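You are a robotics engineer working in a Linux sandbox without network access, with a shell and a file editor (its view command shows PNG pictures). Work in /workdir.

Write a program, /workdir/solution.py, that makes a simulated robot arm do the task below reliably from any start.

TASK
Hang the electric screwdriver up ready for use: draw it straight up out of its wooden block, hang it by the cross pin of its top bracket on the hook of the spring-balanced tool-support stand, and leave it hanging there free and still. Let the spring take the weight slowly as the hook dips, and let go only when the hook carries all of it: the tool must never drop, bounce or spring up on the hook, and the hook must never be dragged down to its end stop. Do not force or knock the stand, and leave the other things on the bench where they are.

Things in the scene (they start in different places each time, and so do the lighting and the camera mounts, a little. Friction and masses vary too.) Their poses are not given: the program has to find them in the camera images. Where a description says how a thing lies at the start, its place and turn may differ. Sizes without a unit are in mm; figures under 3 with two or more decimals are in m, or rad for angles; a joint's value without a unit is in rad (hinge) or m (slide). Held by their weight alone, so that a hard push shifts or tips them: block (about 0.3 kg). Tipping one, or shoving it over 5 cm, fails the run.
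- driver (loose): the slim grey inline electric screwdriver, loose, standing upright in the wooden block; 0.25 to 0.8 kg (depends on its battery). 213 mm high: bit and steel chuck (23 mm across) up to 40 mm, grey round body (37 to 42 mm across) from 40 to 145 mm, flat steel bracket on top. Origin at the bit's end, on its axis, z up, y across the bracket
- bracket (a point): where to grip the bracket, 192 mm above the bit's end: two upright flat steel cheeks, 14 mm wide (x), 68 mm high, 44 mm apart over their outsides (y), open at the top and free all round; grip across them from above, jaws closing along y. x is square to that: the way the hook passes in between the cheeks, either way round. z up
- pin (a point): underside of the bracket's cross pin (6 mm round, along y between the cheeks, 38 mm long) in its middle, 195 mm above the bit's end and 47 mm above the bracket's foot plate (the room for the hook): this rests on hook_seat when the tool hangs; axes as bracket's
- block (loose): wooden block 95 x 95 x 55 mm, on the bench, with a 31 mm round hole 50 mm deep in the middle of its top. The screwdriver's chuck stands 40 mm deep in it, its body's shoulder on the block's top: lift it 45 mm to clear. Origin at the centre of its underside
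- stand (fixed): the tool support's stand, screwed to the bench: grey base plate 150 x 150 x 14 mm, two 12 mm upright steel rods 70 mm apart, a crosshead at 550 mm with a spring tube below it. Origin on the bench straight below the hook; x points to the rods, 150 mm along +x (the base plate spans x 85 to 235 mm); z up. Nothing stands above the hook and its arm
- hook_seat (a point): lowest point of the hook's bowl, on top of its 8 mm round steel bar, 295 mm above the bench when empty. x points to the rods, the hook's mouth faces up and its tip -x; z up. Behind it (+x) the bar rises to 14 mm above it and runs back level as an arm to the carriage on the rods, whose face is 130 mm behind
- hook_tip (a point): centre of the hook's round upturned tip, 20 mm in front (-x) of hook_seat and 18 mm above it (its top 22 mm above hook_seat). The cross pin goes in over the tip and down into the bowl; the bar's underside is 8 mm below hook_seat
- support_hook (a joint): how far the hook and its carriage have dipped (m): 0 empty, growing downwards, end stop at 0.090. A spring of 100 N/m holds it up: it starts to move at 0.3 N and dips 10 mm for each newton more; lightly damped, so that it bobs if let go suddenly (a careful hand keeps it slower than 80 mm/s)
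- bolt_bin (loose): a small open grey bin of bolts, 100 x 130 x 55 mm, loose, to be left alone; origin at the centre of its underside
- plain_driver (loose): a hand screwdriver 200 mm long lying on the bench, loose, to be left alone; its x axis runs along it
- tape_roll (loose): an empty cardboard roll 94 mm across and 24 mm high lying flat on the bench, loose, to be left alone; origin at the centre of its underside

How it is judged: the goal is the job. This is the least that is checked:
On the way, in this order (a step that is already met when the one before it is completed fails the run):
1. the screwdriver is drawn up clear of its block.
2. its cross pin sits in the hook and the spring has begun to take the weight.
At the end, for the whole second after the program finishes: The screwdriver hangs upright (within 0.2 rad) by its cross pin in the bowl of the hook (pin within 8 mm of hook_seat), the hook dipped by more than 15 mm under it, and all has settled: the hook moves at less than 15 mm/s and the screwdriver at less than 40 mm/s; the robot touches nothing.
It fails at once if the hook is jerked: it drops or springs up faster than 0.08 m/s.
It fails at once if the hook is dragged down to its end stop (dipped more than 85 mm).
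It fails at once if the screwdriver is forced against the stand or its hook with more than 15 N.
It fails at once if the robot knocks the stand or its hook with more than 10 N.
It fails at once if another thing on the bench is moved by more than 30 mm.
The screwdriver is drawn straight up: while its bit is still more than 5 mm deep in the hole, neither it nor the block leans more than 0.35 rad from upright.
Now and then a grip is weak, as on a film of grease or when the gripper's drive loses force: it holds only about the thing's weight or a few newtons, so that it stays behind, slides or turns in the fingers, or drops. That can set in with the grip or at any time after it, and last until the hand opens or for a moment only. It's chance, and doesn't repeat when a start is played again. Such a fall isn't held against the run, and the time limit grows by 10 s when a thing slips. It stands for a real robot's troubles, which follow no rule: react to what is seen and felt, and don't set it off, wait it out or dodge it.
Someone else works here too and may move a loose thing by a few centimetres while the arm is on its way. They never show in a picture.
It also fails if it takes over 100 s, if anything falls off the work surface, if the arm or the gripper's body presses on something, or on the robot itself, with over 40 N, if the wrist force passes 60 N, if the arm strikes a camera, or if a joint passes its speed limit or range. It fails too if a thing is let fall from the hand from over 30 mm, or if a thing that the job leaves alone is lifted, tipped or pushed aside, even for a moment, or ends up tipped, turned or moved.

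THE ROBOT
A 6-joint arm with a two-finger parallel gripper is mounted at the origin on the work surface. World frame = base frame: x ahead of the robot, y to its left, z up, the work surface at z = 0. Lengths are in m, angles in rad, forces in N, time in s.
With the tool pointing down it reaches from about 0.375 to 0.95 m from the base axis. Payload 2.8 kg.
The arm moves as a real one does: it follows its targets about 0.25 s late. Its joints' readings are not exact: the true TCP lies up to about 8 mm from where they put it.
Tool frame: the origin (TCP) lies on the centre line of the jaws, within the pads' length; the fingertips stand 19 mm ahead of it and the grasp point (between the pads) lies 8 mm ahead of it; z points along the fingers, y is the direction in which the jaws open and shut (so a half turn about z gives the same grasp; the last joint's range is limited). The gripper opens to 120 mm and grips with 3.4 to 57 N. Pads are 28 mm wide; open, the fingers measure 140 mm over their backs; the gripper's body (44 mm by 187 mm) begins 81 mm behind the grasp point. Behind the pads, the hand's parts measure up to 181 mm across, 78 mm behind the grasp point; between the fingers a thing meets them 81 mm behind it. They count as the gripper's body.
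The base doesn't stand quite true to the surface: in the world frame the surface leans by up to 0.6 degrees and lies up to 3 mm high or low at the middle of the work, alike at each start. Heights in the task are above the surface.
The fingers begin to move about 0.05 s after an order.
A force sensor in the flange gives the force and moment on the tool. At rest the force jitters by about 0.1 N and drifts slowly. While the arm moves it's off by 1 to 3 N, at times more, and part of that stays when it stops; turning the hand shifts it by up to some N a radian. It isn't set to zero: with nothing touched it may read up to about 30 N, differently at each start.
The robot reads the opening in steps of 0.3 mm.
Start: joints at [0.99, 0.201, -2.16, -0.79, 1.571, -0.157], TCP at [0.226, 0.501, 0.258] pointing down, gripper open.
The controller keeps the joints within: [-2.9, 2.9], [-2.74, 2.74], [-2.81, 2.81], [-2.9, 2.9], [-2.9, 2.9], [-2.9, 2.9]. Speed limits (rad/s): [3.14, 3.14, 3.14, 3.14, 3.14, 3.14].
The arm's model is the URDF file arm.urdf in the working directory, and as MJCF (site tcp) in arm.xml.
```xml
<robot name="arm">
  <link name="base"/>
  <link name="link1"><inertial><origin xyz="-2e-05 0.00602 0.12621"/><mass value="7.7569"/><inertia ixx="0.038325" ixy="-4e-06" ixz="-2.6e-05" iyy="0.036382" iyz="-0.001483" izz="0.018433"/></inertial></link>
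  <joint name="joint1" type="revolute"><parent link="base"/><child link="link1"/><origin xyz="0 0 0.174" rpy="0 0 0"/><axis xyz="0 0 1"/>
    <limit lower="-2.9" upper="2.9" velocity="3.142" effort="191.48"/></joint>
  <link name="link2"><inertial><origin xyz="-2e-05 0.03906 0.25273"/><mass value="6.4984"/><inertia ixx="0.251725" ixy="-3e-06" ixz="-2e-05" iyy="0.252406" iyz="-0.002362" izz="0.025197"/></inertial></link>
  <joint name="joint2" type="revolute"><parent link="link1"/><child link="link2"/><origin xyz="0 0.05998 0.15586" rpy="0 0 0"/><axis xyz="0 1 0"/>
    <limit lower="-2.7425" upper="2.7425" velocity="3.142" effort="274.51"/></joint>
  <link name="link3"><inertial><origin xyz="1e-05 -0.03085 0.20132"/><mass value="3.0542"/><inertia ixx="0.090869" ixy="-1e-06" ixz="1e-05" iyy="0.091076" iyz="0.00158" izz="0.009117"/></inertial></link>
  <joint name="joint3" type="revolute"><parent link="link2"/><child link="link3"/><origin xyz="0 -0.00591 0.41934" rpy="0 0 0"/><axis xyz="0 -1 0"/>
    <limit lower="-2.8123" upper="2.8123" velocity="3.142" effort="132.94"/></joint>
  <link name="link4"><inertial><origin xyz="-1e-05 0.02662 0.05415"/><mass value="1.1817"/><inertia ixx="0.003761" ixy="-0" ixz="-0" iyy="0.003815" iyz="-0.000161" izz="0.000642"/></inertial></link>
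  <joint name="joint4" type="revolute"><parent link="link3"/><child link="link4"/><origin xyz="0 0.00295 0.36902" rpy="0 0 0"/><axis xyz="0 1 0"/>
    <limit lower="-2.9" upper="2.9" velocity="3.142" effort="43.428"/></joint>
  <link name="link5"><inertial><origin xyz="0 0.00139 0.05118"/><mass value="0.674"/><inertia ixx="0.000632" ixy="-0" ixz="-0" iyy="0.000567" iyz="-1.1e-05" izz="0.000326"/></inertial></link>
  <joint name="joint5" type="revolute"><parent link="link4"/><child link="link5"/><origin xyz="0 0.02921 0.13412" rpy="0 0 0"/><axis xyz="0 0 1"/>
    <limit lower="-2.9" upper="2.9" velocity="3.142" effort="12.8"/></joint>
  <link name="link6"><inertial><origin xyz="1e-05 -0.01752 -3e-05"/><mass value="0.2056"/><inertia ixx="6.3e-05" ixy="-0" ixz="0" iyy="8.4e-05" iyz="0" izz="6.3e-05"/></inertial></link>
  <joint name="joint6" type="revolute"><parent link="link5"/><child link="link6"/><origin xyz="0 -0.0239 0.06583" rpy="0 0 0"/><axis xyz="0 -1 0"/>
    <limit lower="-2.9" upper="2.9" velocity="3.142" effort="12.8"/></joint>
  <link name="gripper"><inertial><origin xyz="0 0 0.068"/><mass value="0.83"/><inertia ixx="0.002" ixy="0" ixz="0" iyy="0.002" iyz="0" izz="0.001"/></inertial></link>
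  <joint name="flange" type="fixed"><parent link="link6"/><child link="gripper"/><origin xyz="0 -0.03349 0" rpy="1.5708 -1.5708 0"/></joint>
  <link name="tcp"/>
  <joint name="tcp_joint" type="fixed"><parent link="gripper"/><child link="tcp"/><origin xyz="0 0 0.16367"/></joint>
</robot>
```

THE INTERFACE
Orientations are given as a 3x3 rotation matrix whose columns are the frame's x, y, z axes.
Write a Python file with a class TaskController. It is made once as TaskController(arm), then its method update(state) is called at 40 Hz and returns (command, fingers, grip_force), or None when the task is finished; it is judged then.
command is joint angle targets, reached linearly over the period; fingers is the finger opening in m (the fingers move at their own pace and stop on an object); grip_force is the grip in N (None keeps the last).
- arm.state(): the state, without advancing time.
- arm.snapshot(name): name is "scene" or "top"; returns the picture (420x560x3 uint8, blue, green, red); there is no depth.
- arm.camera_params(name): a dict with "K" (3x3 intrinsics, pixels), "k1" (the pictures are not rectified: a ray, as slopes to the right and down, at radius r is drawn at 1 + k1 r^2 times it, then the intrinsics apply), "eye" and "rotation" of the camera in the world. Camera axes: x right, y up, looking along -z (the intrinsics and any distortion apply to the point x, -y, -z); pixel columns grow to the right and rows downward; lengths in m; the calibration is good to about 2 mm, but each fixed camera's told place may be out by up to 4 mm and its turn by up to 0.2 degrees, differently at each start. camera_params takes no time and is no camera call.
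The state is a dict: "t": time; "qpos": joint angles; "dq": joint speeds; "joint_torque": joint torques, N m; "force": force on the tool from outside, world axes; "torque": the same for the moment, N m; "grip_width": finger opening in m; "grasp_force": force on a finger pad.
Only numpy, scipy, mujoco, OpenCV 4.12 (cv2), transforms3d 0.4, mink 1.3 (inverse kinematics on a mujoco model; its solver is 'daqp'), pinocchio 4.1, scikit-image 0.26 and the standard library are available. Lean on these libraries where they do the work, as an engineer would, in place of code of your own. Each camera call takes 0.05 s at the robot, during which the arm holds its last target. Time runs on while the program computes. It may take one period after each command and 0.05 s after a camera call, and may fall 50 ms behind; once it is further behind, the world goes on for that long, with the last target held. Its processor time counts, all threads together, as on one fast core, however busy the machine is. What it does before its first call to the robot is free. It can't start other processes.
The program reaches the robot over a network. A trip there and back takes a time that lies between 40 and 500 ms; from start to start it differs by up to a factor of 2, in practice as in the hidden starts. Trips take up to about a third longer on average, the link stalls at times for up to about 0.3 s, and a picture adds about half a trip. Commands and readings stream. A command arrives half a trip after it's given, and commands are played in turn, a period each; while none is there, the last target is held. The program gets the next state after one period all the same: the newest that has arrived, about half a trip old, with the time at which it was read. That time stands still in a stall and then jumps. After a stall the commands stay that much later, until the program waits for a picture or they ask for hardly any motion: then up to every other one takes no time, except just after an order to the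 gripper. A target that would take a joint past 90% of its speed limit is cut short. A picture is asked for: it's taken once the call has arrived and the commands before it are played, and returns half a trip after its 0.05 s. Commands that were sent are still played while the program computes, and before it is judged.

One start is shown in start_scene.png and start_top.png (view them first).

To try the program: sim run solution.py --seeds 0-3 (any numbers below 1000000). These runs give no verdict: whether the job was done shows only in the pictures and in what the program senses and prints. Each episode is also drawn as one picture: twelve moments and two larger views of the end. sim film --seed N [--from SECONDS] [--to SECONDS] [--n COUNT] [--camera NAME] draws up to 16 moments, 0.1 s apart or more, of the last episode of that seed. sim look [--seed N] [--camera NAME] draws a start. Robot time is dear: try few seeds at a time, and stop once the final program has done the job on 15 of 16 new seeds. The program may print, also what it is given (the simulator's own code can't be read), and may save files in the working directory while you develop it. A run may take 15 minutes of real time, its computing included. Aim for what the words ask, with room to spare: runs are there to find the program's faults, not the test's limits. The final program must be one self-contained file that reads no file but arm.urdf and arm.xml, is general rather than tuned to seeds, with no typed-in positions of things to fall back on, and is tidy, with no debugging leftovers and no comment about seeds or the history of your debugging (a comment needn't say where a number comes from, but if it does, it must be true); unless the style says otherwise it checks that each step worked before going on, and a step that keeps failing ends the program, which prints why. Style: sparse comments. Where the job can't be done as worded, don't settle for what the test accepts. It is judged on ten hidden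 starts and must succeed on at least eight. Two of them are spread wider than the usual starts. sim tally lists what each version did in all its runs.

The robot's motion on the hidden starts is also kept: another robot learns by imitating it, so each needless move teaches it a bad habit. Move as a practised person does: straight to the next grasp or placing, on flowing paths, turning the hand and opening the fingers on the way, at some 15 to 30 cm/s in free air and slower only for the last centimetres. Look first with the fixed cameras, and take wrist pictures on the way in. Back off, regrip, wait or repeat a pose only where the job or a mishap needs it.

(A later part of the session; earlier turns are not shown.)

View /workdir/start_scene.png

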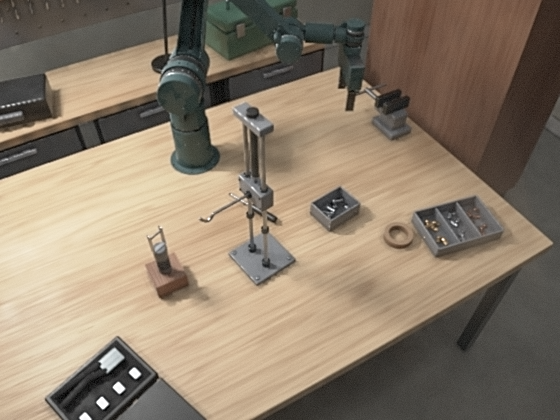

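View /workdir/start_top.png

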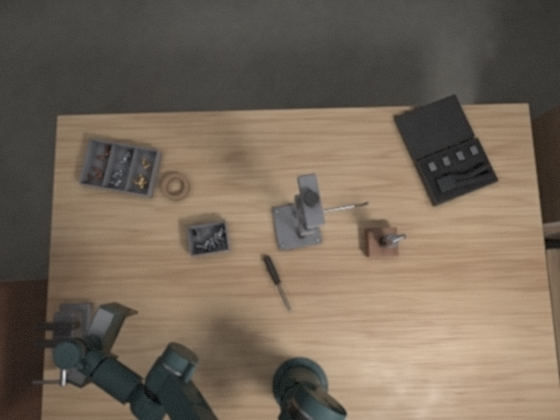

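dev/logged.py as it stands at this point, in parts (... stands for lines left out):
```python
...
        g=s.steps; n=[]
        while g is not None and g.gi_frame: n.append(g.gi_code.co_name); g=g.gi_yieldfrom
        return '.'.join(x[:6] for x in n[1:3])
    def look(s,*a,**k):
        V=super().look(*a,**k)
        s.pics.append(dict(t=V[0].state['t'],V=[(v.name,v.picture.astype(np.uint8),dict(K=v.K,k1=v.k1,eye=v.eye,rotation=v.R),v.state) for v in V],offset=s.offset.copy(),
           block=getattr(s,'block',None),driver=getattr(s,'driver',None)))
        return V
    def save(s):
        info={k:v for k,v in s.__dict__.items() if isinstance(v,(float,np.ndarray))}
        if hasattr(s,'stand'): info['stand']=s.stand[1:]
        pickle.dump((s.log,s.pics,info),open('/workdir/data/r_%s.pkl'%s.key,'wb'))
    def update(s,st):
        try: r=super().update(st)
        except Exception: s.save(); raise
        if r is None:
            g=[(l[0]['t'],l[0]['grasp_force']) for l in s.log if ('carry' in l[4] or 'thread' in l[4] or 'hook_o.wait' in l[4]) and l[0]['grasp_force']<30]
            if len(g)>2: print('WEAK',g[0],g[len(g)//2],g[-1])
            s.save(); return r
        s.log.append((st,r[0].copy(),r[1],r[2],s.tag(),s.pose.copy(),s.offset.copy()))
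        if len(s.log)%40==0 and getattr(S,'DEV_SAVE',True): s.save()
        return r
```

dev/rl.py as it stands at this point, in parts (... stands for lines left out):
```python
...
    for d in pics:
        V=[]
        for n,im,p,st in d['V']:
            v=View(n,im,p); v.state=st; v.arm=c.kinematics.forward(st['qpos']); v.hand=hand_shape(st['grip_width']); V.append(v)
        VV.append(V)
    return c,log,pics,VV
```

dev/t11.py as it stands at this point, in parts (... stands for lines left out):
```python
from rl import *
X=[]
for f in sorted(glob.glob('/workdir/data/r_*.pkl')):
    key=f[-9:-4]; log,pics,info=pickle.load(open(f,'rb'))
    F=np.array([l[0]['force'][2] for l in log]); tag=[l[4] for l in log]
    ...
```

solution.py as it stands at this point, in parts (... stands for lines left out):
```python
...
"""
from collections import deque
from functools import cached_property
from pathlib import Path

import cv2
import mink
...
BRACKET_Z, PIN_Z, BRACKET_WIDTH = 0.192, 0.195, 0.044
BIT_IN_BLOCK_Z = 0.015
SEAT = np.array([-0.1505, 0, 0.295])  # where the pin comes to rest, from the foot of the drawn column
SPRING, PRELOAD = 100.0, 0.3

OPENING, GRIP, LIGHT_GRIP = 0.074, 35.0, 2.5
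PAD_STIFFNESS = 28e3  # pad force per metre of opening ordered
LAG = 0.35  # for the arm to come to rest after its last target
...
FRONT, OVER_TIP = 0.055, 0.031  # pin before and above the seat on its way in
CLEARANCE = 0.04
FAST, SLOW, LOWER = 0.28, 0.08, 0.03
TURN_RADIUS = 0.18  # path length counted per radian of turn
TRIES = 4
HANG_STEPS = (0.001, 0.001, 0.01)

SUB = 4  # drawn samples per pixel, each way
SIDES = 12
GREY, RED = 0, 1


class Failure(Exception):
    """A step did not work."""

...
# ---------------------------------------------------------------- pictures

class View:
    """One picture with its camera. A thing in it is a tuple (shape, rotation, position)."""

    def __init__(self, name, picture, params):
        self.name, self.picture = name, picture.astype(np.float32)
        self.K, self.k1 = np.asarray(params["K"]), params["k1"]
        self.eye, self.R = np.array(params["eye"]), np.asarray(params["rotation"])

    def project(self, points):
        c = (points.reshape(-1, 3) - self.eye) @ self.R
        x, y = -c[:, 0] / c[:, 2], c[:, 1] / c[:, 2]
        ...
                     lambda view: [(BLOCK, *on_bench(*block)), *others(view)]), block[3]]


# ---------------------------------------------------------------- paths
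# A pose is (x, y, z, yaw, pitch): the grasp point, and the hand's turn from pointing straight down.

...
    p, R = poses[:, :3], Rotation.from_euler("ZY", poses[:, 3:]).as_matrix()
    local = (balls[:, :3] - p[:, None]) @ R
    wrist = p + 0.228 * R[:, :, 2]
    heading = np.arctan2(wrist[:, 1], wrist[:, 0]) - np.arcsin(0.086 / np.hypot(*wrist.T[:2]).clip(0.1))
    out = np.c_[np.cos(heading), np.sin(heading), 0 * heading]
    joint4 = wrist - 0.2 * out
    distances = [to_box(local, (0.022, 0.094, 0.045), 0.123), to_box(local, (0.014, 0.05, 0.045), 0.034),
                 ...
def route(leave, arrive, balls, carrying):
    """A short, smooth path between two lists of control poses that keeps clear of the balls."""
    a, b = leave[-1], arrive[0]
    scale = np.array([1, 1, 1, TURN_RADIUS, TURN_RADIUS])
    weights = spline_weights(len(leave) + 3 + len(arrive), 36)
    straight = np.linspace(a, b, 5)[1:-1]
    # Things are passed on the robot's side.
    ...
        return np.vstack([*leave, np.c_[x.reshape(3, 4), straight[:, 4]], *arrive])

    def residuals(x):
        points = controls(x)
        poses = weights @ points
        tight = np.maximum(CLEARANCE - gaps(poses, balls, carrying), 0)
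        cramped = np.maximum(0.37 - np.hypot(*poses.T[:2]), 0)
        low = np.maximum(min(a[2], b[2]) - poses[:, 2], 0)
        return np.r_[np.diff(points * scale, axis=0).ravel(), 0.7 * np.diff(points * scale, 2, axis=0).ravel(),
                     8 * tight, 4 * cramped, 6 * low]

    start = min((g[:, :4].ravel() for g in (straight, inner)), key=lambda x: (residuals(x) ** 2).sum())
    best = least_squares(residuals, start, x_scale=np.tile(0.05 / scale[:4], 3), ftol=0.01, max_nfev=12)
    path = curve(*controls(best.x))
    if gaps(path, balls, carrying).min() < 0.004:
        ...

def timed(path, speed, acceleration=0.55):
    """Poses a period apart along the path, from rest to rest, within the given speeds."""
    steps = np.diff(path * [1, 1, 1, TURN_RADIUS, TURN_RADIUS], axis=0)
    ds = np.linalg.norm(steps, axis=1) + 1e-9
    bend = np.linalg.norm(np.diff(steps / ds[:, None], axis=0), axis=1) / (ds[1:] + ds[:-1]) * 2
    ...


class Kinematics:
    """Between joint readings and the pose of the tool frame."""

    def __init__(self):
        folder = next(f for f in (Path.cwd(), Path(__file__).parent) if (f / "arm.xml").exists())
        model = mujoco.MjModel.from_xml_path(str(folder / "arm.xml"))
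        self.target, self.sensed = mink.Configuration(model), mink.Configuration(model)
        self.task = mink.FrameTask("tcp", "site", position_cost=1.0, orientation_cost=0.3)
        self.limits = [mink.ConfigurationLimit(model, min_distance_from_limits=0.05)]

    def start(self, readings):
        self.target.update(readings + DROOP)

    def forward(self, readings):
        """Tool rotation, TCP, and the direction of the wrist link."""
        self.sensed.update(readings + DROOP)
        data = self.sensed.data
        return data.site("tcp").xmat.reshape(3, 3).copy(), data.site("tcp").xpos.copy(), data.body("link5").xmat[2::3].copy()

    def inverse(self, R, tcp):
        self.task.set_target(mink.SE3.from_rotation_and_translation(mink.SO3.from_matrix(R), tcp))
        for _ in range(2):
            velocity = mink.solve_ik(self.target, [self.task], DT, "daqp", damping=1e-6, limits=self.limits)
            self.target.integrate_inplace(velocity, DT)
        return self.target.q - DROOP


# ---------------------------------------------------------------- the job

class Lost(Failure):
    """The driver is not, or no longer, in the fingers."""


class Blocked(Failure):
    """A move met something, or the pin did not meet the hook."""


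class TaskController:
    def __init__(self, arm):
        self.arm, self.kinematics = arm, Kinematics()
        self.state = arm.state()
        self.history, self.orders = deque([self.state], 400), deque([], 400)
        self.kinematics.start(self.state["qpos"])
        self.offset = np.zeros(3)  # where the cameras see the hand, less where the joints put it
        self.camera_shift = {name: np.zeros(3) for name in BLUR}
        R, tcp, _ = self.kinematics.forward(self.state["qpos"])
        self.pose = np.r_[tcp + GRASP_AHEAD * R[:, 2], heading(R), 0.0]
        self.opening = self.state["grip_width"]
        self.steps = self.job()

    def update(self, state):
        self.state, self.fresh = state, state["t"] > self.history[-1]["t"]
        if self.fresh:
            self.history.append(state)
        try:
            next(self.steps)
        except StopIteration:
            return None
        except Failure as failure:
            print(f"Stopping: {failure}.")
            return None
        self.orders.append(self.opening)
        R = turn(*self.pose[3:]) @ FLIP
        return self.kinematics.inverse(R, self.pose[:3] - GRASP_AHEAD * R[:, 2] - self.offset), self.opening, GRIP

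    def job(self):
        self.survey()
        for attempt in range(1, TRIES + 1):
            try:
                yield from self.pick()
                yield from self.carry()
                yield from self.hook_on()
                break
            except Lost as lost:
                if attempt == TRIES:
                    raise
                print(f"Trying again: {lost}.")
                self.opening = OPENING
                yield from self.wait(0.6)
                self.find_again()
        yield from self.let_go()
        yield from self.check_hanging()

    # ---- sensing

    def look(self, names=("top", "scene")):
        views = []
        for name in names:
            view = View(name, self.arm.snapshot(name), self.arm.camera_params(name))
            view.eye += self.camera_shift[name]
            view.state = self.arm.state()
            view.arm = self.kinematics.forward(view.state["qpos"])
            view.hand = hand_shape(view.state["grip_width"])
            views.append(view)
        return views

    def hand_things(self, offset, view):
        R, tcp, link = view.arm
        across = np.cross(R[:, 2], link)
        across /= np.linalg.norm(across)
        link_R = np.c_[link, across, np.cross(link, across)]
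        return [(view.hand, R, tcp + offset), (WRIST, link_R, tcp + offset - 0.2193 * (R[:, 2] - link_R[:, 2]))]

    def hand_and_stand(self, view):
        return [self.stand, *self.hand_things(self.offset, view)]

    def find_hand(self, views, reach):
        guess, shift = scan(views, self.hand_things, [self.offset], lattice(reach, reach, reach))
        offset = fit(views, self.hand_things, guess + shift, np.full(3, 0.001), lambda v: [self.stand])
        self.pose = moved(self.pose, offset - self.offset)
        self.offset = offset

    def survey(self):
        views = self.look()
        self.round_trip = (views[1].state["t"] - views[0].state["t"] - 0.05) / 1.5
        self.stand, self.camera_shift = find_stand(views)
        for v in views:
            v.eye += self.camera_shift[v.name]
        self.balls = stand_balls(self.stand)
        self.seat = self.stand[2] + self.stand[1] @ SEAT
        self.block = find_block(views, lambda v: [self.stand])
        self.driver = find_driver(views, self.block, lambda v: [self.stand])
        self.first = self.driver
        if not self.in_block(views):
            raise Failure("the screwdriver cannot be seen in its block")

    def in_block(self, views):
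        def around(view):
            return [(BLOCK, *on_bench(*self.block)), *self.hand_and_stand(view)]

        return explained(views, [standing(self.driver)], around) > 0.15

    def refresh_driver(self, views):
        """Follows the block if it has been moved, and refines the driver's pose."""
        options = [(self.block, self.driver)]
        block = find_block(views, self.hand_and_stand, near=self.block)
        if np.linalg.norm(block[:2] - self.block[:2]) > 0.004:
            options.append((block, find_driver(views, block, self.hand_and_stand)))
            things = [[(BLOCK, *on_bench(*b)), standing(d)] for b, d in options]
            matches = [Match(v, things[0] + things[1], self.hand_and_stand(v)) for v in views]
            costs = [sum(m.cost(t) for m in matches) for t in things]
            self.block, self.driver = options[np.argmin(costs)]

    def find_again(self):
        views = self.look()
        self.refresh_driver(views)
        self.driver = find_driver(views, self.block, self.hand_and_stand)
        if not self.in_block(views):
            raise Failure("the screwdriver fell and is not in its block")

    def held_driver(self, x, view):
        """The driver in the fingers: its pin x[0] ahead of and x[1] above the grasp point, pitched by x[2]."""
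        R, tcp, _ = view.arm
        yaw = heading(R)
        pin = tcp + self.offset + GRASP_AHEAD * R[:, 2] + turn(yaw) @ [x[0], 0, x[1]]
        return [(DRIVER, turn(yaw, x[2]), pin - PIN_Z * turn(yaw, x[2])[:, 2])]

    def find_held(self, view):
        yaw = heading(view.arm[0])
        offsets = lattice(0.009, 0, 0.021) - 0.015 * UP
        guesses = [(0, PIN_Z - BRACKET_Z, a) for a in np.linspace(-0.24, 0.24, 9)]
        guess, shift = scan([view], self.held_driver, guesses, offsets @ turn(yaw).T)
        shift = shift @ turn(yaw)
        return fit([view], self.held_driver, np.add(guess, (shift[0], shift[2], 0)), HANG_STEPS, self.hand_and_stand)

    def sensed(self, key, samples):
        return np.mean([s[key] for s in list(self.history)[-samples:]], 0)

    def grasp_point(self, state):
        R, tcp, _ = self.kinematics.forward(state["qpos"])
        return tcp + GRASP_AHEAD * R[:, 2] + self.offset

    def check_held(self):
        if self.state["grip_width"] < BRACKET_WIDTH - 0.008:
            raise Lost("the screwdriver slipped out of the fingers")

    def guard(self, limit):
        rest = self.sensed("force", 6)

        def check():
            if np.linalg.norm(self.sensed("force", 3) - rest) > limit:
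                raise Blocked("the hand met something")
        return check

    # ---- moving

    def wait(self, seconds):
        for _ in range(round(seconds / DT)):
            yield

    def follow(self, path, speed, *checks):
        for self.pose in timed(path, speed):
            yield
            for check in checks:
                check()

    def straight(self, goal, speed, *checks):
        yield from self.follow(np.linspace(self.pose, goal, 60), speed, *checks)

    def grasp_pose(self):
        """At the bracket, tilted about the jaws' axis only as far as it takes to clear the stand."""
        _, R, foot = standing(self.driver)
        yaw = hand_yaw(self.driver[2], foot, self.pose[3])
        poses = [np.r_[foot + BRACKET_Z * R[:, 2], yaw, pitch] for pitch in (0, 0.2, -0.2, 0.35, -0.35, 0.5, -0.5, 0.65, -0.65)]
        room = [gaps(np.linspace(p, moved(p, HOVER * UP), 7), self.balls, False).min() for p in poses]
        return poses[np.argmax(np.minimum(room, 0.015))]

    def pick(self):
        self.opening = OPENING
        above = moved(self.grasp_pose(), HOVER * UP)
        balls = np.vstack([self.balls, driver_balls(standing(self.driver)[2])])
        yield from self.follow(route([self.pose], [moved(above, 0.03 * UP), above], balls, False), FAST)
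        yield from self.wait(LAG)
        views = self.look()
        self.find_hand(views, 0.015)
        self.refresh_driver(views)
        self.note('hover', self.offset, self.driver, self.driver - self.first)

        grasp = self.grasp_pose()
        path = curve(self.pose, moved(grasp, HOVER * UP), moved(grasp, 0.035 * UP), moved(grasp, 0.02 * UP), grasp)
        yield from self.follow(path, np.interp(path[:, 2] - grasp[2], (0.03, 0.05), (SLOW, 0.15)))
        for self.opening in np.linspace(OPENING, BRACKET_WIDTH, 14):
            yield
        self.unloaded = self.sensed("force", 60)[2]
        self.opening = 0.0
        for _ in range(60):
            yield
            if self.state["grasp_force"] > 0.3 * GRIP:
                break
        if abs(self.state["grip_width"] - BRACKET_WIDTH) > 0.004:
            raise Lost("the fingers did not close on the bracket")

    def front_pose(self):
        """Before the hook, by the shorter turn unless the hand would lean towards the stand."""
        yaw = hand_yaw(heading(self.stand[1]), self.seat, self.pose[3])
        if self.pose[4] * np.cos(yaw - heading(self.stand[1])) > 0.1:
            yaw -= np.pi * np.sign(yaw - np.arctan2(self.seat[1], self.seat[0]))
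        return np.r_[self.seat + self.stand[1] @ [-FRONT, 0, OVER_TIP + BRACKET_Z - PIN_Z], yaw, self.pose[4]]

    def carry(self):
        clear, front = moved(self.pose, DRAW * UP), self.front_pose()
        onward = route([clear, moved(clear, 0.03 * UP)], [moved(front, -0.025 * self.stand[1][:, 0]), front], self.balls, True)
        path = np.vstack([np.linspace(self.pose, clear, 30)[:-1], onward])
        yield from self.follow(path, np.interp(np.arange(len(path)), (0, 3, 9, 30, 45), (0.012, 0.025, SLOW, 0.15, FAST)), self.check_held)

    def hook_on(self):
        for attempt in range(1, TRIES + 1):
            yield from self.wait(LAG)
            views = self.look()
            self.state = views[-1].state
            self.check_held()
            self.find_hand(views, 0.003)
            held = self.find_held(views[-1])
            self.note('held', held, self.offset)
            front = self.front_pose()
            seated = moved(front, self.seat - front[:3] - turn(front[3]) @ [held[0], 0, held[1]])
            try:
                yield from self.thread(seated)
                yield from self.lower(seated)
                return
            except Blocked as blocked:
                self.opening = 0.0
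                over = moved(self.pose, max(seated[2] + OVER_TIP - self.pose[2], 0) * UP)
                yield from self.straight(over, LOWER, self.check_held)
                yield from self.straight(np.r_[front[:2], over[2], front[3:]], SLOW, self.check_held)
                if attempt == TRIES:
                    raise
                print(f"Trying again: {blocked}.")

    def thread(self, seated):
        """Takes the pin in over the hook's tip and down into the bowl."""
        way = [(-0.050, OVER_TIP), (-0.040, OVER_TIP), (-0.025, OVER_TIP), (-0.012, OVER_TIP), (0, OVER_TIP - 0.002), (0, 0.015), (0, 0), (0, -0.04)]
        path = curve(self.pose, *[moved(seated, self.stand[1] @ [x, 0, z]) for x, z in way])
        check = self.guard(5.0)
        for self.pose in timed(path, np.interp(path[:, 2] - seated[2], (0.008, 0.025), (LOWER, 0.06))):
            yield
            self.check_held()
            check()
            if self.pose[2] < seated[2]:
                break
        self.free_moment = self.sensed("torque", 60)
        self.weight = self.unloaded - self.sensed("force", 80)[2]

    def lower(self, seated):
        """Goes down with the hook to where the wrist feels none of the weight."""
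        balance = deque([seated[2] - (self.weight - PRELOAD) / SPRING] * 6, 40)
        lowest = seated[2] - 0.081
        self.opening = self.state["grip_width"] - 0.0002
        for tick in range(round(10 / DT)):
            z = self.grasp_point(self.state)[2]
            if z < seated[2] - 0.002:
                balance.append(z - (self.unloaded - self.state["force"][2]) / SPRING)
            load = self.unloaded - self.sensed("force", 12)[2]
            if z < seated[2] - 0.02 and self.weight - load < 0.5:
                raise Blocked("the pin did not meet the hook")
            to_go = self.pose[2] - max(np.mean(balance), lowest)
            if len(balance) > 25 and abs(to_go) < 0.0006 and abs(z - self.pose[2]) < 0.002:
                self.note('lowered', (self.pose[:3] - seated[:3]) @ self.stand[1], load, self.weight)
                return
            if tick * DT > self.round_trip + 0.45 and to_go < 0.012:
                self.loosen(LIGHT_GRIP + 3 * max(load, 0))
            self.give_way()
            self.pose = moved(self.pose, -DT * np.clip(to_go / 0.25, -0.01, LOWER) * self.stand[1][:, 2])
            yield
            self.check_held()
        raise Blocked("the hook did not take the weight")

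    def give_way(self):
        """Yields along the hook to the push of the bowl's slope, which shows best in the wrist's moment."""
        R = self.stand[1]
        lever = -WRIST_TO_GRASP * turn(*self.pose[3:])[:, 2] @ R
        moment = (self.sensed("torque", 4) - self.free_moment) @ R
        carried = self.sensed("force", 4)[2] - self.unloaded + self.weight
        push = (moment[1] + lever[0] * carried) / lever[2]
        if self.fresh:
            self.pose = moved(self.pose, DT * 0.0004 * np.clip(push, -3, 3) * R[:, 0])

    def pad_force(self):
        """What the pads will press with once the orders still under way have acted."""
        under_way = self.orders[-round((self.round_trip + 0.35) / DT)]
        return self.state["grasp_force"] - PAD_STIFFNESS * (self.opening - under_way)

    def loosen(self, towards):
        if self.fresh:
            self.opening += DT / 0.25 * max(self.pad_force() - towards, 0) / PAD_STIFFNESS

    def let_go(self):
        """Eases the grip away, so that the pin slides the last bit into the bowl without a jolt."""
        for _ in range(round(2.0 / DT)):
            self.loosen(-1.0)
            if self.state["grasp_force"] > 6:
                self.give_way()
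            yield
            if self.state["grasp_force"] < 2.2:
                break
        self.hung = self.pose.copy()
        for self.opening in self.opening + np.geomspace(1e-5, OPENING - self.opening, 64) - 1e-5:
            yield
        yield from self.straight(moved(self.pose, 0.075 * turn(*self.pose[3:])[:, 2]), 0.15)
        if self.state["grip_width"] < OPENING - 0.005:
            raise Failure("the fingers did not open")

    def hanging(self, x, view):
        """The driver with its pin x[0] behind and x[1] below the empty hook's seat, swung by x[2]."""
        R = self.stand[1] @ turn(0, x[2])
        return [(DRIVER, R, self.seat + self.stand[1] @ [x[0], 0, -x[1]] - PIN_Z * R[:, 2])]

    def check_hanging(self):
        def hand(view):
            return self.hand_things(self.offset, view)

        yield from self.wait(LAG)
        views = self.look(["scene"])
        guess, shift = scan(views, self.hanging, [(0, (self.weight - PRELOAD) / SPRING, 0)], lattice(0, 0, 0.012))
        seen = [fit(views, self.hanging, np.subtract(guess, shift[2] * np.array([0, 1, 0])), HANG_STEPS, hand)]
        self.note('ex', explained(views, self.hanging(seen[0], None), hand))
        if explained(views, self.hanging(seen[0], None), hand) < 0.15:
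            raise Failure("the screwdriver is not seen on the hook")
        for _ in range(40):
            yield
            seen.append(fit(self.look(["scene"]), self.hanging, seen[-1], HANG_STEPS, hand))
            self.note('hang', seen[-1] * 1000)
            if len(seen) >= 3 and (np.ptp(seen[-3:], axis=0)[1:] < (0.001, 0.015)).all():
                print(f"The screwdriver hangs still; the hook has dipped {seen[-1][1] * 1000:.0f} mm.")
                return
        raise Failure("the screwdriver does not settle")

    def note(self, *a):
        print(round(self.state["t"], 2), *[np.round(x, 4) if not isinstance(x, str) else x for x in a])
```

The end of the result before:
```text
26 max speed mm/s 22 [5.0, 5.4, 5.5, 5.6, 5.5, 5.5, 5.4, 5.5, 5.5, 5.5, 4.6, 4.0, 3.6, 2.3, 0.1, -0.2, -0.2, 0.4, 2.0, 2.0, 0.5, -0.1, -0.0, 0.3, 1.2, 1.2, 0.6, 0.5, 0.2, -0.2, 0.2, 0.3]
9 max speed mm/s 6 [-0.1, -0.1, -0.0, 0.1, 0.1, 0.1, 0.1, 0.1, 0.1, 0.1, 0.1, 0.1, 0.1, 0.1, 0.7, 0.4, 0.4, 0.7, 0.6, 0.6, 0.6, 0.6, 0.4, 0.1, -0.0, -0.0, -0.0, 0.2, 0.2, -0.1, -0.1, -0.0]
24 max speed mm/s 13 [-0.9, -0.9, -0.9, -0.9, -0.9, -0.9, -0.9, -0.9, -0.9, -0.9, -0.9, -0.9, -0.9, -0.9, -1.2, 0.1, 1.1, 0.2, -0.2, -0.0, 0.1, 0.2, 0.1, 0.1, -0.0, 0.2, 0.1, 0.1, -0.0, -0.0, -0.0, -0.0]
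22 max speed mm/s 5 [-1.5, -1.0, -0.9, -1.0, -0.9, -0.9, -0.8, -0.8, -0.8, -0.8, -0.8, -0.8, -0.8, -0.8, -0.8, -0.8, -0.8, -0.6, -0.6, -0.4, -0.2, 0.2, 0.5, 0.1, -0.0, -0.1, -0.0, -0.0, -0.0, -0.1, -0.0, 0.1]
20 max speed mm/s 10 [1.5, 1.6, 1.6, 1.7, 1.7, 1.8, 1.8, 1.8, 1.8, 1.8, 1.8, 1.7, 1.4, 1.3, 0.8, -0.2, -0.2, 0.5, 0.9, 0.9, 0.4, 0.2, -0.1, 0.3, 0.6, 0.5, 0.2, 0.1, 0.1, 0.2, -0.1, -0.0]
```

```bash
cd /workdir; cp solution.py dev/solution_v1.py; python3 - <<'E'
s=open('solution.py').read()
def rep(a,b):
    global s
    assert a in s,a
    s=s.replace(a,b)
rep('''OPENING, GRIP, LIGHT_GRIP = 0.074, 35.0, 2.5''','''OPENING = 0.074
SOFT_GRIP, GRIP, HARD_GRIP = 18.0, 35.0, 55.0''')
rep("SPRING, PRELOAD = 100.0, 0.3\n","SPRING, PRELOAD = 100.0, 0.3\nDEEPEST = 0.079  # the heaviest driver dips the hook by 0.076\n")
rep('''    """One picture with its camera. A thing in it is a tuple (shape, rotation, position)."""

    def __init__(self, name, picture, params):
        self.name, self.picture = name, picture.astype(np.float32)
''','''    """One picture, its camera and the arm at that time. A thing is a tuple (shape, rotation, position)."""

    def __init__(self, name, picture, params, arm_things=()):
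        self.name, self.picture, self.arm_things = name, picture.astype(np.float32), arm_things
''')
rep('''    def project(self, points):''','''    def arm(self, offset):
        return [(shape, R, p + offset) for shape, R, p in self.arm_things]

    def project(self, points):''')
a=s.index("    def forward(self, readings):"); b=s.index("    def inverse(")
s=s[:a]+'''    def forward(self, readings):
        """The tool frame's rotation and the grasp point."""
        self.sensed.update(readings + DROOP)
        tcp = self.sensed.data.site("tcp")
        R = tcp.xmat.reshape(3, 3).copy()
        return R, tcp.xpos + GRASP_AHEAD * R[:, 2]

    def things(self, state):
        """The hand and the wrist link, for drawing."""
        R, grasp = self.forward(state["qpos"])
        tcp = grasp - GRASP_AHEAD * R[:, 2]
        link = self.sensed.data.body("link5").xmat[2::3]
        link_R = np.c_[link, np.cross(R[:, 2], link), R[:, 2]]
        return [(hand_shape(state["grip_width"]), R, tcp), (WRIST, link_R, tcp)]

'''+s[b:]
rep('''    def inverse(self, R, tcp):
''','''    def inverse(self, pose):
        R = turn(*pose[3:]) @ FLIP
        tcp = pose[:3] - GRASP_AHEAD * R[:, 2]
''')
rep('''    def __init__(self):
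        folder = next(f for f in (Path.cwd(), Path(__file__).parent) if (f / "arm.xml").exists())
        model = mujoco.MjModel.from_xml_path(str(folder / "arm.xml"))
        self.target, self.sensed = mink.Configuration(model), mink.Configuration(model)
''','''    def __init__(self, readings):
        model = mujoco.MjModel.from_xml_path("arm.xml")
        self.target, self.sensed = mink.Configuration(model, readings + DROOP), mink.Configuration(model)
''')
rep('''    def start(self, readings):
        self.target.update(readings + DROOP)

''','')
rep("from pathlib import Path\n","")
rep("Between joint readings and the pose of the tool frame.","Between joint readings and the hand's pose.")
s=s[:s.index("class Lost(Failure)")]+'''class Lost(Failure):
    """The driver is not, or no longer, held."""


class Weak(Lost):
    """The pads press with much less than the force ordered."""


class Blocked(Failure):
    """A move met something, or the pin did not meet the hook."""


class TaskController:
    def __init__(self, arm):
        self.arm, self.state = arm, arm.state()
        self.kinematics = Kinematics(self.state["qpos"])
        self.history, self.orders = deque([self.state], 100), deque([], 100)
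        self.offset = np.zeros(3)  # where the cameras see the hand, less where the joints put it
        self.camera_shift = dict.fromkeys(BLUR, 0.0)
        R, grasp = self.kinematics.forward(self.state["qpos"])
        self.pose = np.r_[grasp, heading(R), 0.0]
        self.opening, self.grip = OPENING, GRIP
        self.steps = self.job()

    def update(self, state):
        self.state, self.fresh = state, state["t"] > self.history[-1]["t"]
        if self.fresh:
            self.history.append(state)
        try:
            next(self.steps)
        except StopIteration:
            return None
        except Failure as failure:
            print(f"Stopping: {failure}.")
            return None
        self.orders.append(self.opening)
        return self.kinematics.inverse(moved(self.pose, -self.offset)), self.opening, self.grip

    def job(self):
        self.survey()
        for attempt in range(1, TRIES + 1):
            try:
                yield from self.pick()
                yield from self.carry()
                yield from self.hook_on()
                break
            except Lost as lost:
                if attempt == TRIES:
                    raise
                print(f"Trying again: {lost}.")
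                yield from self.find_again()
        yield from self.let_go()
        yield from self.check_hanging()

    # ---- seeing

    def look(self, names=("top", "scene")):
        views = []
        for name in names:
            picture = self.arm.snapshot(name)
            self.state = self.arm.state()
            views.append(View(name, picture, self.arm.camera_params(name), self.kinematics.things(self.state)))
            views[-1].eye += self.camera_shift[name]
        return views

    def hand(self, view):
        return view.arm(self.offset)

    def hand_and_stand(self, view):
        return [self.stand, *self.hand(view)]

    def survey(self):
        start = self.state["t"]
        views = self.look()
        self.round_trip = (self.state["t"] - start) / 3
        self.stand, self.camera_shift = find_stand(views)
        for v in views:
            v.eye += self.camera_shift[v.name]
        self.balls = stand_balls(self.stand)
        self.seat = self.stand[2] + self.stand[1] @ SEAT
        self.block = find_block(views, self.hand_and_stand)
        self.driver = find_driver(views, self.block, self.hand_and_stand)
        if not self.in_block(views):
            raise Failure("the screwdriver cannot be seen in its block")

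    def in_block(self, views):
        def around(view):
            return [(BLOCK, *on_bench(*self.block)), *self.hand_and_stand(view)]

        return explained(views, [standing(self.driver)], around) > SEEN

    def find_hand(self, views, reach):
        def place(offset, view):
            return view.arm(offset)

        guess, shift = scan(views, place, [self.offset], lattice(reach, reach, reach))
        offset = fit(views, place, guess + shift, np.full(3, 0.001), lambda view: [self.stand])
        self.pose, self.offset = moved(self.pose, offset - self.offset), offset

    def follow_block(self, views):
        """Takes up the block's new place if it has been moved."""
        block = find_block(views, self.hand_and_stand, near=self.block)
        if np.linalg.norm(block[:2] - self.block[:2]) > 0.004:
            options = [(self.block, self.driver), (block, find_driver(views, block, self.hand_and_stand))]
            things = [[(BLOCK, *on_bench(*b)), standing(d)] for b, d in options]
            matches = [Match(v, things[0] + things[1], self.hand_and_stand(v)) for v in views]
            self.block, self.driver = options[np.argmin([sum(m.cost(t) for m in matches) for t in things])]

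    def held_driver(self, x, view):
        """The driver with its pin x[0] ahead of and x[1] above the grasp point, swung by x[2]."""
        _, R, tcp = self.hand(view)[0]
        return driver_by_pin(turn(heading(R)), tcp + GRASP_AHEAD * R[:, 2], x)

    def hung_driver(self, x, view):
        """The same, from the seat of the empty hook."""
        return driver_by_pin(self.stand[1], self.seat, x)

    # ---- feeling

    def sensed(self, key, samples):
        return np.mean([s[key] for s in list(self.history)[-samples:]], 0)

    def load(self, samples):
        return self.unloaded - self.sensed("force", samples)[2]

    def height(self):
        return self.kinematics.forward(self.state["qpos"])[1][2] + self.offset[2]

    def grip_is_weak(self):
        return self.sensed("grasp_force", 6) < 0.7 * min(self.grip, GRIP)

    def check_held(self):
        if self.state["grip_width"] < BRACKET_WIDTH - 0.008:
            raise Lost("the screwdriver slipped out of the fingers")

    def keep_hold(self):
        self.check_held()
        if self.grip_is_weak():
            self.grip = HARD_GRIP

    def guard(self, limit):
        rest = self.sensed("force", 6)

        def check():
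            if np.linalg.norm(self.sensed("force", 3) - rest) > limit:
                raise Blocked("the hand met something")
        return check

    # ---- moving

    def wait(self, seconds):
        for _ in range(round(seconds / DT)):
            yield

    def follow(self, path, speed, check=lambda: None):
        for self.pose in timed(path, speed):
            yield
            check()

    def straight(self, goal, speed, check=lambda: None):
        yield from self.follow(np.linspace(self.pose, goal, 60), speed, check)

    # ---- taking the driver

    def grasp_pose(self):
        """At the bracket, tilted about the jaws' axis only as far as it takes to clear the stand."""
        _, R, foot = standing(self.driver)
        yaw = hand_yaw(self.driver[2], foot, self.pose[3])
        pitches = (0, 0.2, -0.2, 0.35, -0.35, 0.5, -0.5, 0.65, -0.65)
        poses = [np.r_[foot + BRACKET_Z * R[:, 2], yaw, pitch] for pitch in pitches]
        room = [gaps(np.linspace(p, moved(p, HOVER * UP), 7), self.balls, False).min() for p in poses]
        return poses[np.argmax(np.minimum(room, 0.015))]

    def approach(self):
        above = moved(self.grasp_pose(), HOVER * UP)
        if np.abs((above - self.pose) * POSE_SCALE).max() < 0.05:
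            yield from self.straight(above, 0.15)
        else:
            balls = np.vstack([self.balls, driver_balls(standing(self.driver)[2])])
            yield from self.follow(route([self.pose], [moved(above, 0.03 * UP), above], balls, False), FAST)

    def pick(self):
        yield from self.approach()
        yield from self.wait(LAG)
        views = self.look()
        self.find_hand(views, 0.015)
        self.follow_block(views)

        grasp = self.grasp_pose()
        path = curve(self.pose, *[moved(grasp, z * UP) for z in (HOVER, 0.045, 0.02, 0)])
        try:
            yield from self.follow(path, np.interp(path[:, 2] - grasp[2], (0.03, 0.05), (SLOW, 0.15)), self.guard(8))
        except Blocked as blocked:
            raise Lost(str(blocked)) from blocked
        for self.opening in np.linspace(OPENING, BRACKET_WIDTH, 16):
            yield
        self.unloaded = self.sensed("force", 60)[2]
        self.opening = 0.0
        for _ in range(round(1.5 / DT)):
            yield
            if self.sensed("grasp_force", 6) > 0.75 * GRIP:
                break
        if abs(self.state["grip_width"] - BRACKET_WIDTH) > 0.004:
            raise Lost("the fingers did not close on the bracket")
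        if self.grip_is_weak():
            raise Weak("the grip is weak")

    def carry(self):
        grasp, clear, front = self.pose, moved(self.pose, DRAW * UP), self.front_pose()

        def check():
            self.check_held()
            if self.grip_is_weak() and np.abs((self.pose - grasp) * POSE_SCALE)[[0, 1, 3]].max() < 0.003:
                raise Weak("the grip is weak")
            self.keep_hold()

        arrive = [moved(front, -0.025 * self.stand[1][:, 0]), front]
        onward = route([clear, moved(clear, 0.03 * UP)], arrive, self.balls, True)
        path = np.vstack([np.linspace(grasp, clear, 30)[:-1], onward])
        # A gentle start keeps the joints' friction from throwing the chuck against the hole.
        speed = np.interp(np.arange(len(path)), (0, 3, 9, 30, 45), (0.012, 0.025, SLOW, 0.15, FAST))
        try:
            yield from self.follow(path, speed, check)
        except Weak:
            yield from self.put_back(grasp)
            raise

    def put_back(self, grasp):
        """Stands the driver in the hole again; a softer grip gives way if it has slid down."""
        def check():
            self.check_held()
            if not self.grip_is_weak():
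                self.grip = SOFT_GRIP

        yield from self.straight(grasp, 0.05, check)
        yield from self.wait(LAG)

    def find_again(self):
        self.opening, self.grip = OPENING, GRIP
        yield from self.wait(LAG)
        rise = self.grasp_pose()[2] + HOVER - self.pose[2]
        if rise > 0.005:
            yield from self.straight(moved(self.pose, rise * UP), 0.15)
            yield from self.wait(LAG)
        views = self.look()
        self.follow_block(views)
        self.driver = find_driver(views, self.block, self.hand_and_stand)
        if not self.in_block(views):
            raise Failure("the screwdriver is neither in the hand nor standing in its block")

    # ---- hanging it up

    def front_pose(self):
        """Before the hook, by the shorter turn unless the hand would lean towards the stand."""
        yaw = hand_yaw(heading(self.stand[1]), self.seat, self.pose[3])
        if self.pose[4] * np.cos(yaw - heading(self.stand[1])) > 0.1:
            yaw -= np.pi * np.sign(yaw - np.arctan2(self.seat[1], self.seat[0]))
        return np.r_[self.seat + self.stand[1] @ [-FRONT, 0, OVER_TIP + BRACKET_Z - PIN_Z], yaw, self.pose[4]]

    def seated_pose(self):
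        """The pose that has the pin on the empty hook's seat, however the driver now sits in the fingers."""
        views = self.look()
        self.check_held()
        self.find_hand(views, 0.003)
        swings = [(0, -0.012, a) for a in np.linspace(-0.24, 0.24, 9)]
        ahead, above, swing = find_pin(views[1], self.held_driver, swings, turn(self.pose[3]), self.hand_and_stand)
        level = -swing if abs(swing) > 0.05 else 0.0
        return np.r_[self.seat - turn(self.pose[3], level) @ [ahead, 0, above], self.pose[3], self.pose[4] + level]

    def hook_on(self):
        for attempt in range(1, TRIES + 1):
            yield from self.wait(LAG)
            front, seated = self.pose, self.seated_pose()
            try:
                yield from self.thread(seated)
                yield from self.lower(seated)
                return
            except Blocked as blocked:
                self.opening = 0.0
                over = moved(self.pose, max(seated[2] + OVER_TIP - self.pose[2], 0) * UP)
                yield from self.straight(over, LOWER, self.check_held)
                yield from self.straight(np.r_[front[:2], over[2:]], SLOW, self.check_held)
                if attempt == TRIES:
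                    raise
                print(f"Trying again: {blocked}.")

    def thread(self, seated):
        """Takes the pin in over the hook's tip and down into the bowl."""
        way = [(x, 0, OVER_TIP) for x in (-0.050, -0.040, -0.025, -0.012)]
        way += [(0, 0, z) for z in (OVER_TIP - 0.002, 0.015, 0, -0.04)]
        path = curve(self.pose, *[moved(seated, self.stand[1] @ point) for point in way])
        check = self.guard(5)
        for self.pose in timed(path, np.interp(path[:, 2] - seated[2], (0.008, 0.025), (LOWER, 0.06))):
            yield
            self.keep_hold()
            check()
            if self.pose[2] < seated[2]:
                break
        self.free_moment, self.weight = self.sensed("torque", 60), self.load(80)

    def lower(self, seated):
        """Goes down with the hook until the wrist feels none of the weight, easing the grip as it goes."""
        balance = deque([seated[2] - (self.weight - PRELOAD) / SPRING] * 6, 36)
        self.opening = self.state["grip_width"] - 0.0002
        for tick in range(round(10 / DT)):
            z, load = self.height(), self.load(12)
            if self.state["grip_width"] < BRACKET_WIDTH - 0.008:
                break
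            if z < seated[2] - 0.002:
                balance.append(z - self.load(1) / SPRING)
            if z < seated[2] - 0.018 and self.weight - self.load(20) < 0.4:
                raise Blocked("the pin did not meet the hook")
            to_go = self.pose[2] - max(np.mean(balance), seated[2] - DEEPEST)
            if tick * DT > self.round_trip + 0.45 and to_go < 0.012:
                self.loosen(4 * max(load - 0.3, 0) - 1)
            if len(balance) > 25 and abs(to_go) < 0.001 and abs(z - self.pose[2]) < 0.001 and abs(load) < 0.8:
                if self.state["grasp_force"] < 2.5:
                    return
            self.give_way(self.weight - self.load(4))
            self.pose = moved(self.pose, -DT * np.clip(to_go / 0.3, -0.005, LOWER) * self.stand[1][:, 2])
            yield
        if abs(load) > 0.8:
            raise Blocked("the hook did not take the weight")

    def give_way(self, carried):
        """Yields along the hook if the pin sits on a steep side of the bowl, which shows in the wrist's moment."""
        R = self.stand[1]
        lever = -WRIST_TO_GRASP * turn(*self.pose[3:])[:, 2] @ R
        moment = (self.sensed("torque", 4) - self.free_moment) @ R
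        push = (moment[1] + lever[0] * carried) / lever[2]
        excess = np.clip(abs(push) - 0.45 * abs(carried) - 0.3, 0, 2)
        if self.fresh:
            self.pose = moved(self.pose, DT * 0.001 * excess * np.sign(push) * R[:, 0])

    def loosen(self, towards):
        """Fades the pads' force, allowing for the orders that are still under way."""
        under_way = self.opening - self.orders[-min(round((self.round_trip + 0.3) / DT), len(self.orders))]
        force = self.state["grasp_force"] - PAD_STIFFNESS * under_way
        if self.fresh:
            self.opening += DT / 0.25 * max(force - towards, 0) / PAD_STIFFNESS

    def let_go(self):
        """Opens very slowly at first, so that the pin settles without a jolt, and withdraws."""
        for self.opening in self.opening + np.geomspace(1e-5, OPENING - self.opening, 64):
            yield
        yield from self.straight(moved(self.pose, 0.075 * turn(*self.pose[3:])[:, 2]), 0.15)
        if self.state["grip_width"] < OPENING - 0.005:
            raise Failure("the fingers did not open")

    def check_hanging(self):
        yield from self.wait(LAG)
        view, = self.look(["scene"])
        expected = (0, -(self.weight - PRELOAD) / SPRING, 0)
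        seen = [find_pin(view, self.hung_driver, [expected], self.stand[1], self.hand)]
        if explained([view], self.hung_driver(seen[0], view), self.hand) < SEEN or abs(seen[0][0]) > 0.008:
            raise Failure("the screwdriver is not seen hanging in the hook's bowl")
        for _ in range(40):
            yield
            seen.append(fit(self.look(["scene"]), self.hung_driver, seen[-1], PIN_STEPS, self.hand))
            if len(seen) >= 3 and (np.ptp(seen[-3:], axis=0)[1:] < (0.001, 0.015)).all():
                print(f"The screwdriver hangs still; the hook has dipped {-seen[-1][1] * 1000:.0f} mm.")
                return
        raise Failure("the screwdriver does not settle")
'''
rep("HANG_STEPS = (0.001, 0.001, 0.01)\n","")
rep("GREY, RED = 0, 1\n","GREY, RED = 0, 1\nPIN_STEPS = (0.001, 0.001, 0.01)\nSEEN = 0.15  # least share of its edges that a thing must account for\n")
rep("TURN_RADIUS = 0.18  # path length counted per radian of turn","POSE_SCALE = np.array([1, 1, 1, 0.18, 0.18])  # a turn counts as path length too")
rep("    scale = np.array([1, 1, 1, TURN_RADIUS, TURN_RADIUS])\n","")
rep("        points = controls(x)\n        poses = weights @ points\n","        poses, points = weights @ controls(x), controls(x) * POSE_SCALE\n")
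rep("np.r_[np.diff(points * scale, axis=0).ravel(), 0.7 * np.diff(points * scale, 2, axis=0).ravel(),","np.r_[np.diff(points, axis=0).ravel(), 0.7 * np.diff(points, 2, axis=0).ravel(),")
rep("0.05 / scale[:4]","0.05 / POSE_SCALE[:4]")
rep("path * [1, 1, 1, TURN_RADIUS, TURN_RADIUS]","path * POSE_SCALE")
rep("""    heading = np.arctan2(wrist[:, 1], wrist[:, 0]) - np.arcsin(0.086 / np.hypot(*wrist.T[:2]).clip(0.1))
    out = np.c_[np.cos(heading), np.sin(heading), 0 * heading]""","""    joint1 = np.arctan2(wrist[:, 1], wrist[:, 0]) - np.arcsin(0.086 / np.hypot(*wrist.T[:2]).clip(0.1))
    out = np.c_[np.cos(joint1), np.sin(joint1), 0 * joint1]""")
rep('''# ---------------------------------------------------------------- paths''','''def driver_by_pin(R, origin, x):
    """The driver with its pin x[0] along R's x and x[1] above the origin, swung about the pin by x[2]."""
    swung = R @ turn(0, x[2])
    return [(DRIVER, swung, origin + R @ [x[0], 0, x[1]] - PIN_Z * swung[:, 2])]


def find_pin(view, place, guesses, R, others):
    """The x of driver_by_pin, near one of the guesses."""
    guess, offset = scan([view], place, guesses, lattice(0.009, 0, 0.021) @ R.T)
    along, _, up = offset @ R
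    return fit([view], place, np.add(guess, (along, up, 0)), PIN_STEPS, others)


# ---------------------------------------------------------------- paths''')
rep('''        """The driver with its pin x[0] ahead of and x[1] above the grasp point, swung by x[2]."""\n''','')
rep('''        """The same, from the seat of the empty hook."""\n''','')
open('solution.py','w').write(s)

s=open('dev/logged.py').read()
s=s[:s.index("    def look(")]+'''    def look(s,*a,**k):
        names=a[0] if a else ('top','scene'); V=[]; rec=[]
        for n in names:
            v,=super().look([n]); V.append(v); rec.append((v.name,v.picture.astype(np.uint8),dict(K=v.K,k1=v.k1,eye=v.eye,rotation=v.R),s.state))
        s.pics.append(dict(t=s.state['t'],V=rec,offset=s.offset.copy(),block=getattr(s,'block',None),driver=getattr(s,'driver',None)))
        return V
    def follow_block(s,V):
        d=s.driver; super().follow_block(V)
        if d is not s.driver: print('MOVED',(s.driver-d).round(4))
    def seated_pose(s):
        r=s.seated=super().seated_pose(); print(round(s.state['t'],1),'pin',(((s.seat-r[:3])@S.turn(r[3]))*1000).round(1),'pitch',r[4].round(2)); return r
    def let_go(s):
        s.hung=s.pose.copy(); print(round(s.state['t'],1),'lowered',((s.pose-s.seated)[:3]@s.stand[1]*1000).round(1),'W %.2f load %.2f trip %.2f'%(s.weight,s.load(20),s.round_trip))
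        yield from super().let_go()
'''+s[s.index("    def save("):]
s=s.replace("        if len(s.log)%40==0 and getattr(S,'DEV_SAVE',True): s.save()\n","")
open('dev/logged.py','w').write(s)
s=open('dev/rl.py').read()
s=s.replace("v=View(n,im,p); v.state=st; v.arm=c.kinematics.forward(st['qpos']); v.hand=hand_shape(st['grip_width']); V.append(v)","V.append(View(n,im,p,c.kinematics.things(st)))")
open('dev/rl.py','w').write(s)
E
cd dev; cat > t12.py <<'E'
from rl import *
from multiprocessing import Pool
def work(f):
    key=f[-9:-4]; c,log,pics,VV=rebuild(key); rng=np.random.default_rng(1)
    if len(c.block)<4: c.block=np.r_[c.block,0]; c.driver=np.r_[c.driver,0]
    c.offset=pics[2]['offset']; b,d=c.block.copy(),c.driver.copy(); V=VV[1]
    def ex(V): return explained(V,[standing(c.driver)],lambda v:[(BLOCK,*on_bench(*c.block)),*c.hand_and_stand(v)])
    e1=ex(V); out=[]
    for r in (.015,.03,.05):
        a=rng.uniform(0,6.3); s=np.array([r*np.cos(a),r*np.sin(a),rng.uniform(-.3,.3),0]); c.block=b+s; c.driver=d+s
        c.follow_block(V); e=c.driver-d; out.append((round(float(np.hypot(*e[:2]))*1000,1),round(float(np.sin(e[2])),2)))
    c.block,c.driver=b,d; V=VV[2]; c.offset=pics[3]['offset']; c.follow_block(V); c.driver=find_driver(V,c.block,c.hand_and_stand)
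    e2=ex(V); v=VV[2][-1]
    x=find_pin(v,c.hung_driver,[(0,-.05,0)],c.stand[1],c.hand); e3=explained([v],c.hung_driver(x,v),c.hand)
    v=VV[3][-1]; x=find_pin(v,c.hung_driver,[(0,-(c.weight-.3)/100,0)],c.stand[1],c.hand); e4=explained([v],c.hung_driver(x,v),c.hand)
    v=VV[1][-1]; x=find_pin(v,c.hung_driver,[(0,-.05,0)],c.stand[1],c.hand); e5=explained([v],c.hung_driver(x,v),c.hand)
    print(key,b[:2].round(2),out,'in block %.2f empty %.2f | hung %.2f not hung %.2f'%(e1,e2,e4,e5))
with Pool(4) as p: p.map(work,sorted(glob.glob('/workdir/data/r_*.pkl')))
E
OPENBLAS_NUM_THREADS=1 python3 t12.py
```

```text
42e2c [ 0.32 -0.4 ] [(0.1, -0.01), (0.1, -0.01), (0.1, -0.01)] in block 0.52 empty 0.12 | hung 0.61 not hung 0.02
46207 [ 0.43 -0.39] [(0.1, -0.02), (0.1, -0.02), (0.1, -0.02)] in block 0.46 empty 0.29 | hung 0.64 not hung 0.08
9cef6 [ 0.49 -0.25] [(0.9, -0.04), (0.9, -0.04), (0.9, -0.04)] in block 0.52 empty 0.27 | hung 0.59 not hung 0.21
9e757 [ 0.47 -0.28] [(0.3, 0.01), (0.3, 0.01), (0.3, 0.01)] in block 0.56 empty 0.18 | hung 0.48 not hung 0.08
bbfc8 [0.41 0.37] [(0.5, 0.0), (0.5, 0.0), (0.5, 0.0)] in block 0.58 empty 0.30 | hung 0.40 not hung 0.42
c02ee [0.4  0.36] [(0.4, 0.01), (0.4, 0.01), (0.4, 0.01)] in block 0.53 empty 0.32 | hung 0.43 not hung 0.18
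14d9c [0.43 0.26] [(0.3, 0.0), (0.3, 0.0), (0.3, 0.0)] in block 0.53 empty 0.30 | hung 0.38 not hung 0.32
211a8 [0.51 0.29] [(0.6, -0.03), (0.6, -0.03), (0.6, -0.03)] in block 0.50 empty 0.16 | hung 0.48 not hung 0.18
4b336 [0.52 0.36] [(0.2, -0.01), (0.2, -0.01), (0.2, -0.01)] in block 0.63 empty 0.31 | hung 0.61 not hung 0.07
63687 [ 0.55 -0.19] [(0.6, -0.08), (0.6, -0.08), (0.6, -0.08)] in block 0.35 empty 0.08 | hung 0.36 not hung 0.07
9fded [ 0.47 -0.33] [(0.1, -0.01), (0.1, -0.01), (0.1, -0.01)] in block 0.55 empty 0.22 | hung 0.57 not hung 0.17
a41fe [ 0.4 -0.2] [(0.3, -0.01), (0.3, -0.01), (0.3, -0.01)] in block 0.41 empty 0.27 | hung 0.46 not hung 0.05
c20cc [0.5  0.26] [(0.2, -0.03), (0.2, -0.03), (0.2, -0.03)] in block 0.57 empty 0.36 | hung 0.55 not hung 0.13
c3777 [0.55 0.18] [(1.1, 0.09), (1.1, 0.09), (1.1, 0.09)] in block 0.54 empty 0.20 | hung 0.59 not hung 0.06
077d4 [ 0.45 -0.2 ] [(0.3, -0.01), (0.3, -0.01), (0.3, -0.01)] in block 0.60 empty 0.00 | hung 0.58 not hung 0.10
0c222 [0.57 0.25] [(32.8, 0.05), (32.8, 0.05), (0.3, -0.01)] in block 0.57 empty 0.41 | hung 0.56 not hung 0.20
9673f [0.4  0.31] [(0.6, 0.06), (0.6, 0.06), (0.6, 0.06)] in block 0.63 empty 0.38 | hung 0.57 not hung 0.13
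98fe2 [ 0.41 -0.23] [(0.1, -0.0), (0.1, -0.0), (0.1, -0.0)] in block 0.41 empty 0.21 | hung 0.46 not hung 0.07
a598d [0.52 0.33] [(0.5, 0.01), (0.5, 0.01), (0.5, 0.01)] in block 0.63 empty 0.38 | hung 0.63 not hung 0.11
aa480 [0.45 0.28] [(0.1, 0.01), (0.1, 0.01), (0.1, 0.01)] in block 0.54 empty 0.34 | hung 0.38 not hung 0.27
ebff3 [ 0.49 -0.24] [(0.4, 0.0), (0.4, 0.0), (0.4, 0.0)] in block 0.61 empty 0.14 | hung 0.64 not hung 0.23
ec492 [0.38 0.21] [(0.2, 0.03), (0.2, 0.03), (0.2, 0.03)] in block 0.56 empty 0.05 | hung 0.42 not hung 0.14
2c1f8 [ 0.36 -0.41] [(0.5, 0.01), (0.5, 0.01), (0.5, 0.01)] in block 0.49 empty 0.30 | hung 0.47 not hung 0.04
35d1f [0.51 0.25] [(0.3, 0.02), (0.3, 0.02), (0.3, 0.02)] in block 0.41 empty 0.34 | hung 0.47 not hung 0.07
64483 [0.51 0.18] [(33.1, -0.79), (33.1, -0.79), (33.1, -0.79)] in block 0.54 empty 0.15 | hung 0.53 not hung 0.20
7fe87 [ 0.37 -0.25] [(0.5, 0.02), (0.5, 0.02), (0.5, 0.02)] in block 0.47 empty 0.33 | hung 0.51 not hung 0.01
b01bd [ 0.51 -0.21] [(0.3, -0.01), (0.3, -0.01), (0.3, -0.01)] in block 0.42 empty 0.29 | hung 0.39 not hung 0.36
b634e [ 0.49 -0.27] [(0.6, -0.01), (0.6, -0.01), (0.6, -0.01)] in block 0.43 empty 0.12 | hung 0.52 not hung 0.10
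d2f84 [0.52 0.27] [(17.7, 0.08), (17.7, 0.08), (17.7, 0.08)] in block 0.57 empty 0.20 | hung 0.68 not hung 0.11
e55ff [ 0.41 -0.25] [(0.3, -0.07), (0.3, -0.07), (0.3, -0.07)] in block 0.55 empty 0.34 | hung 0.59 not hung 0.16
```

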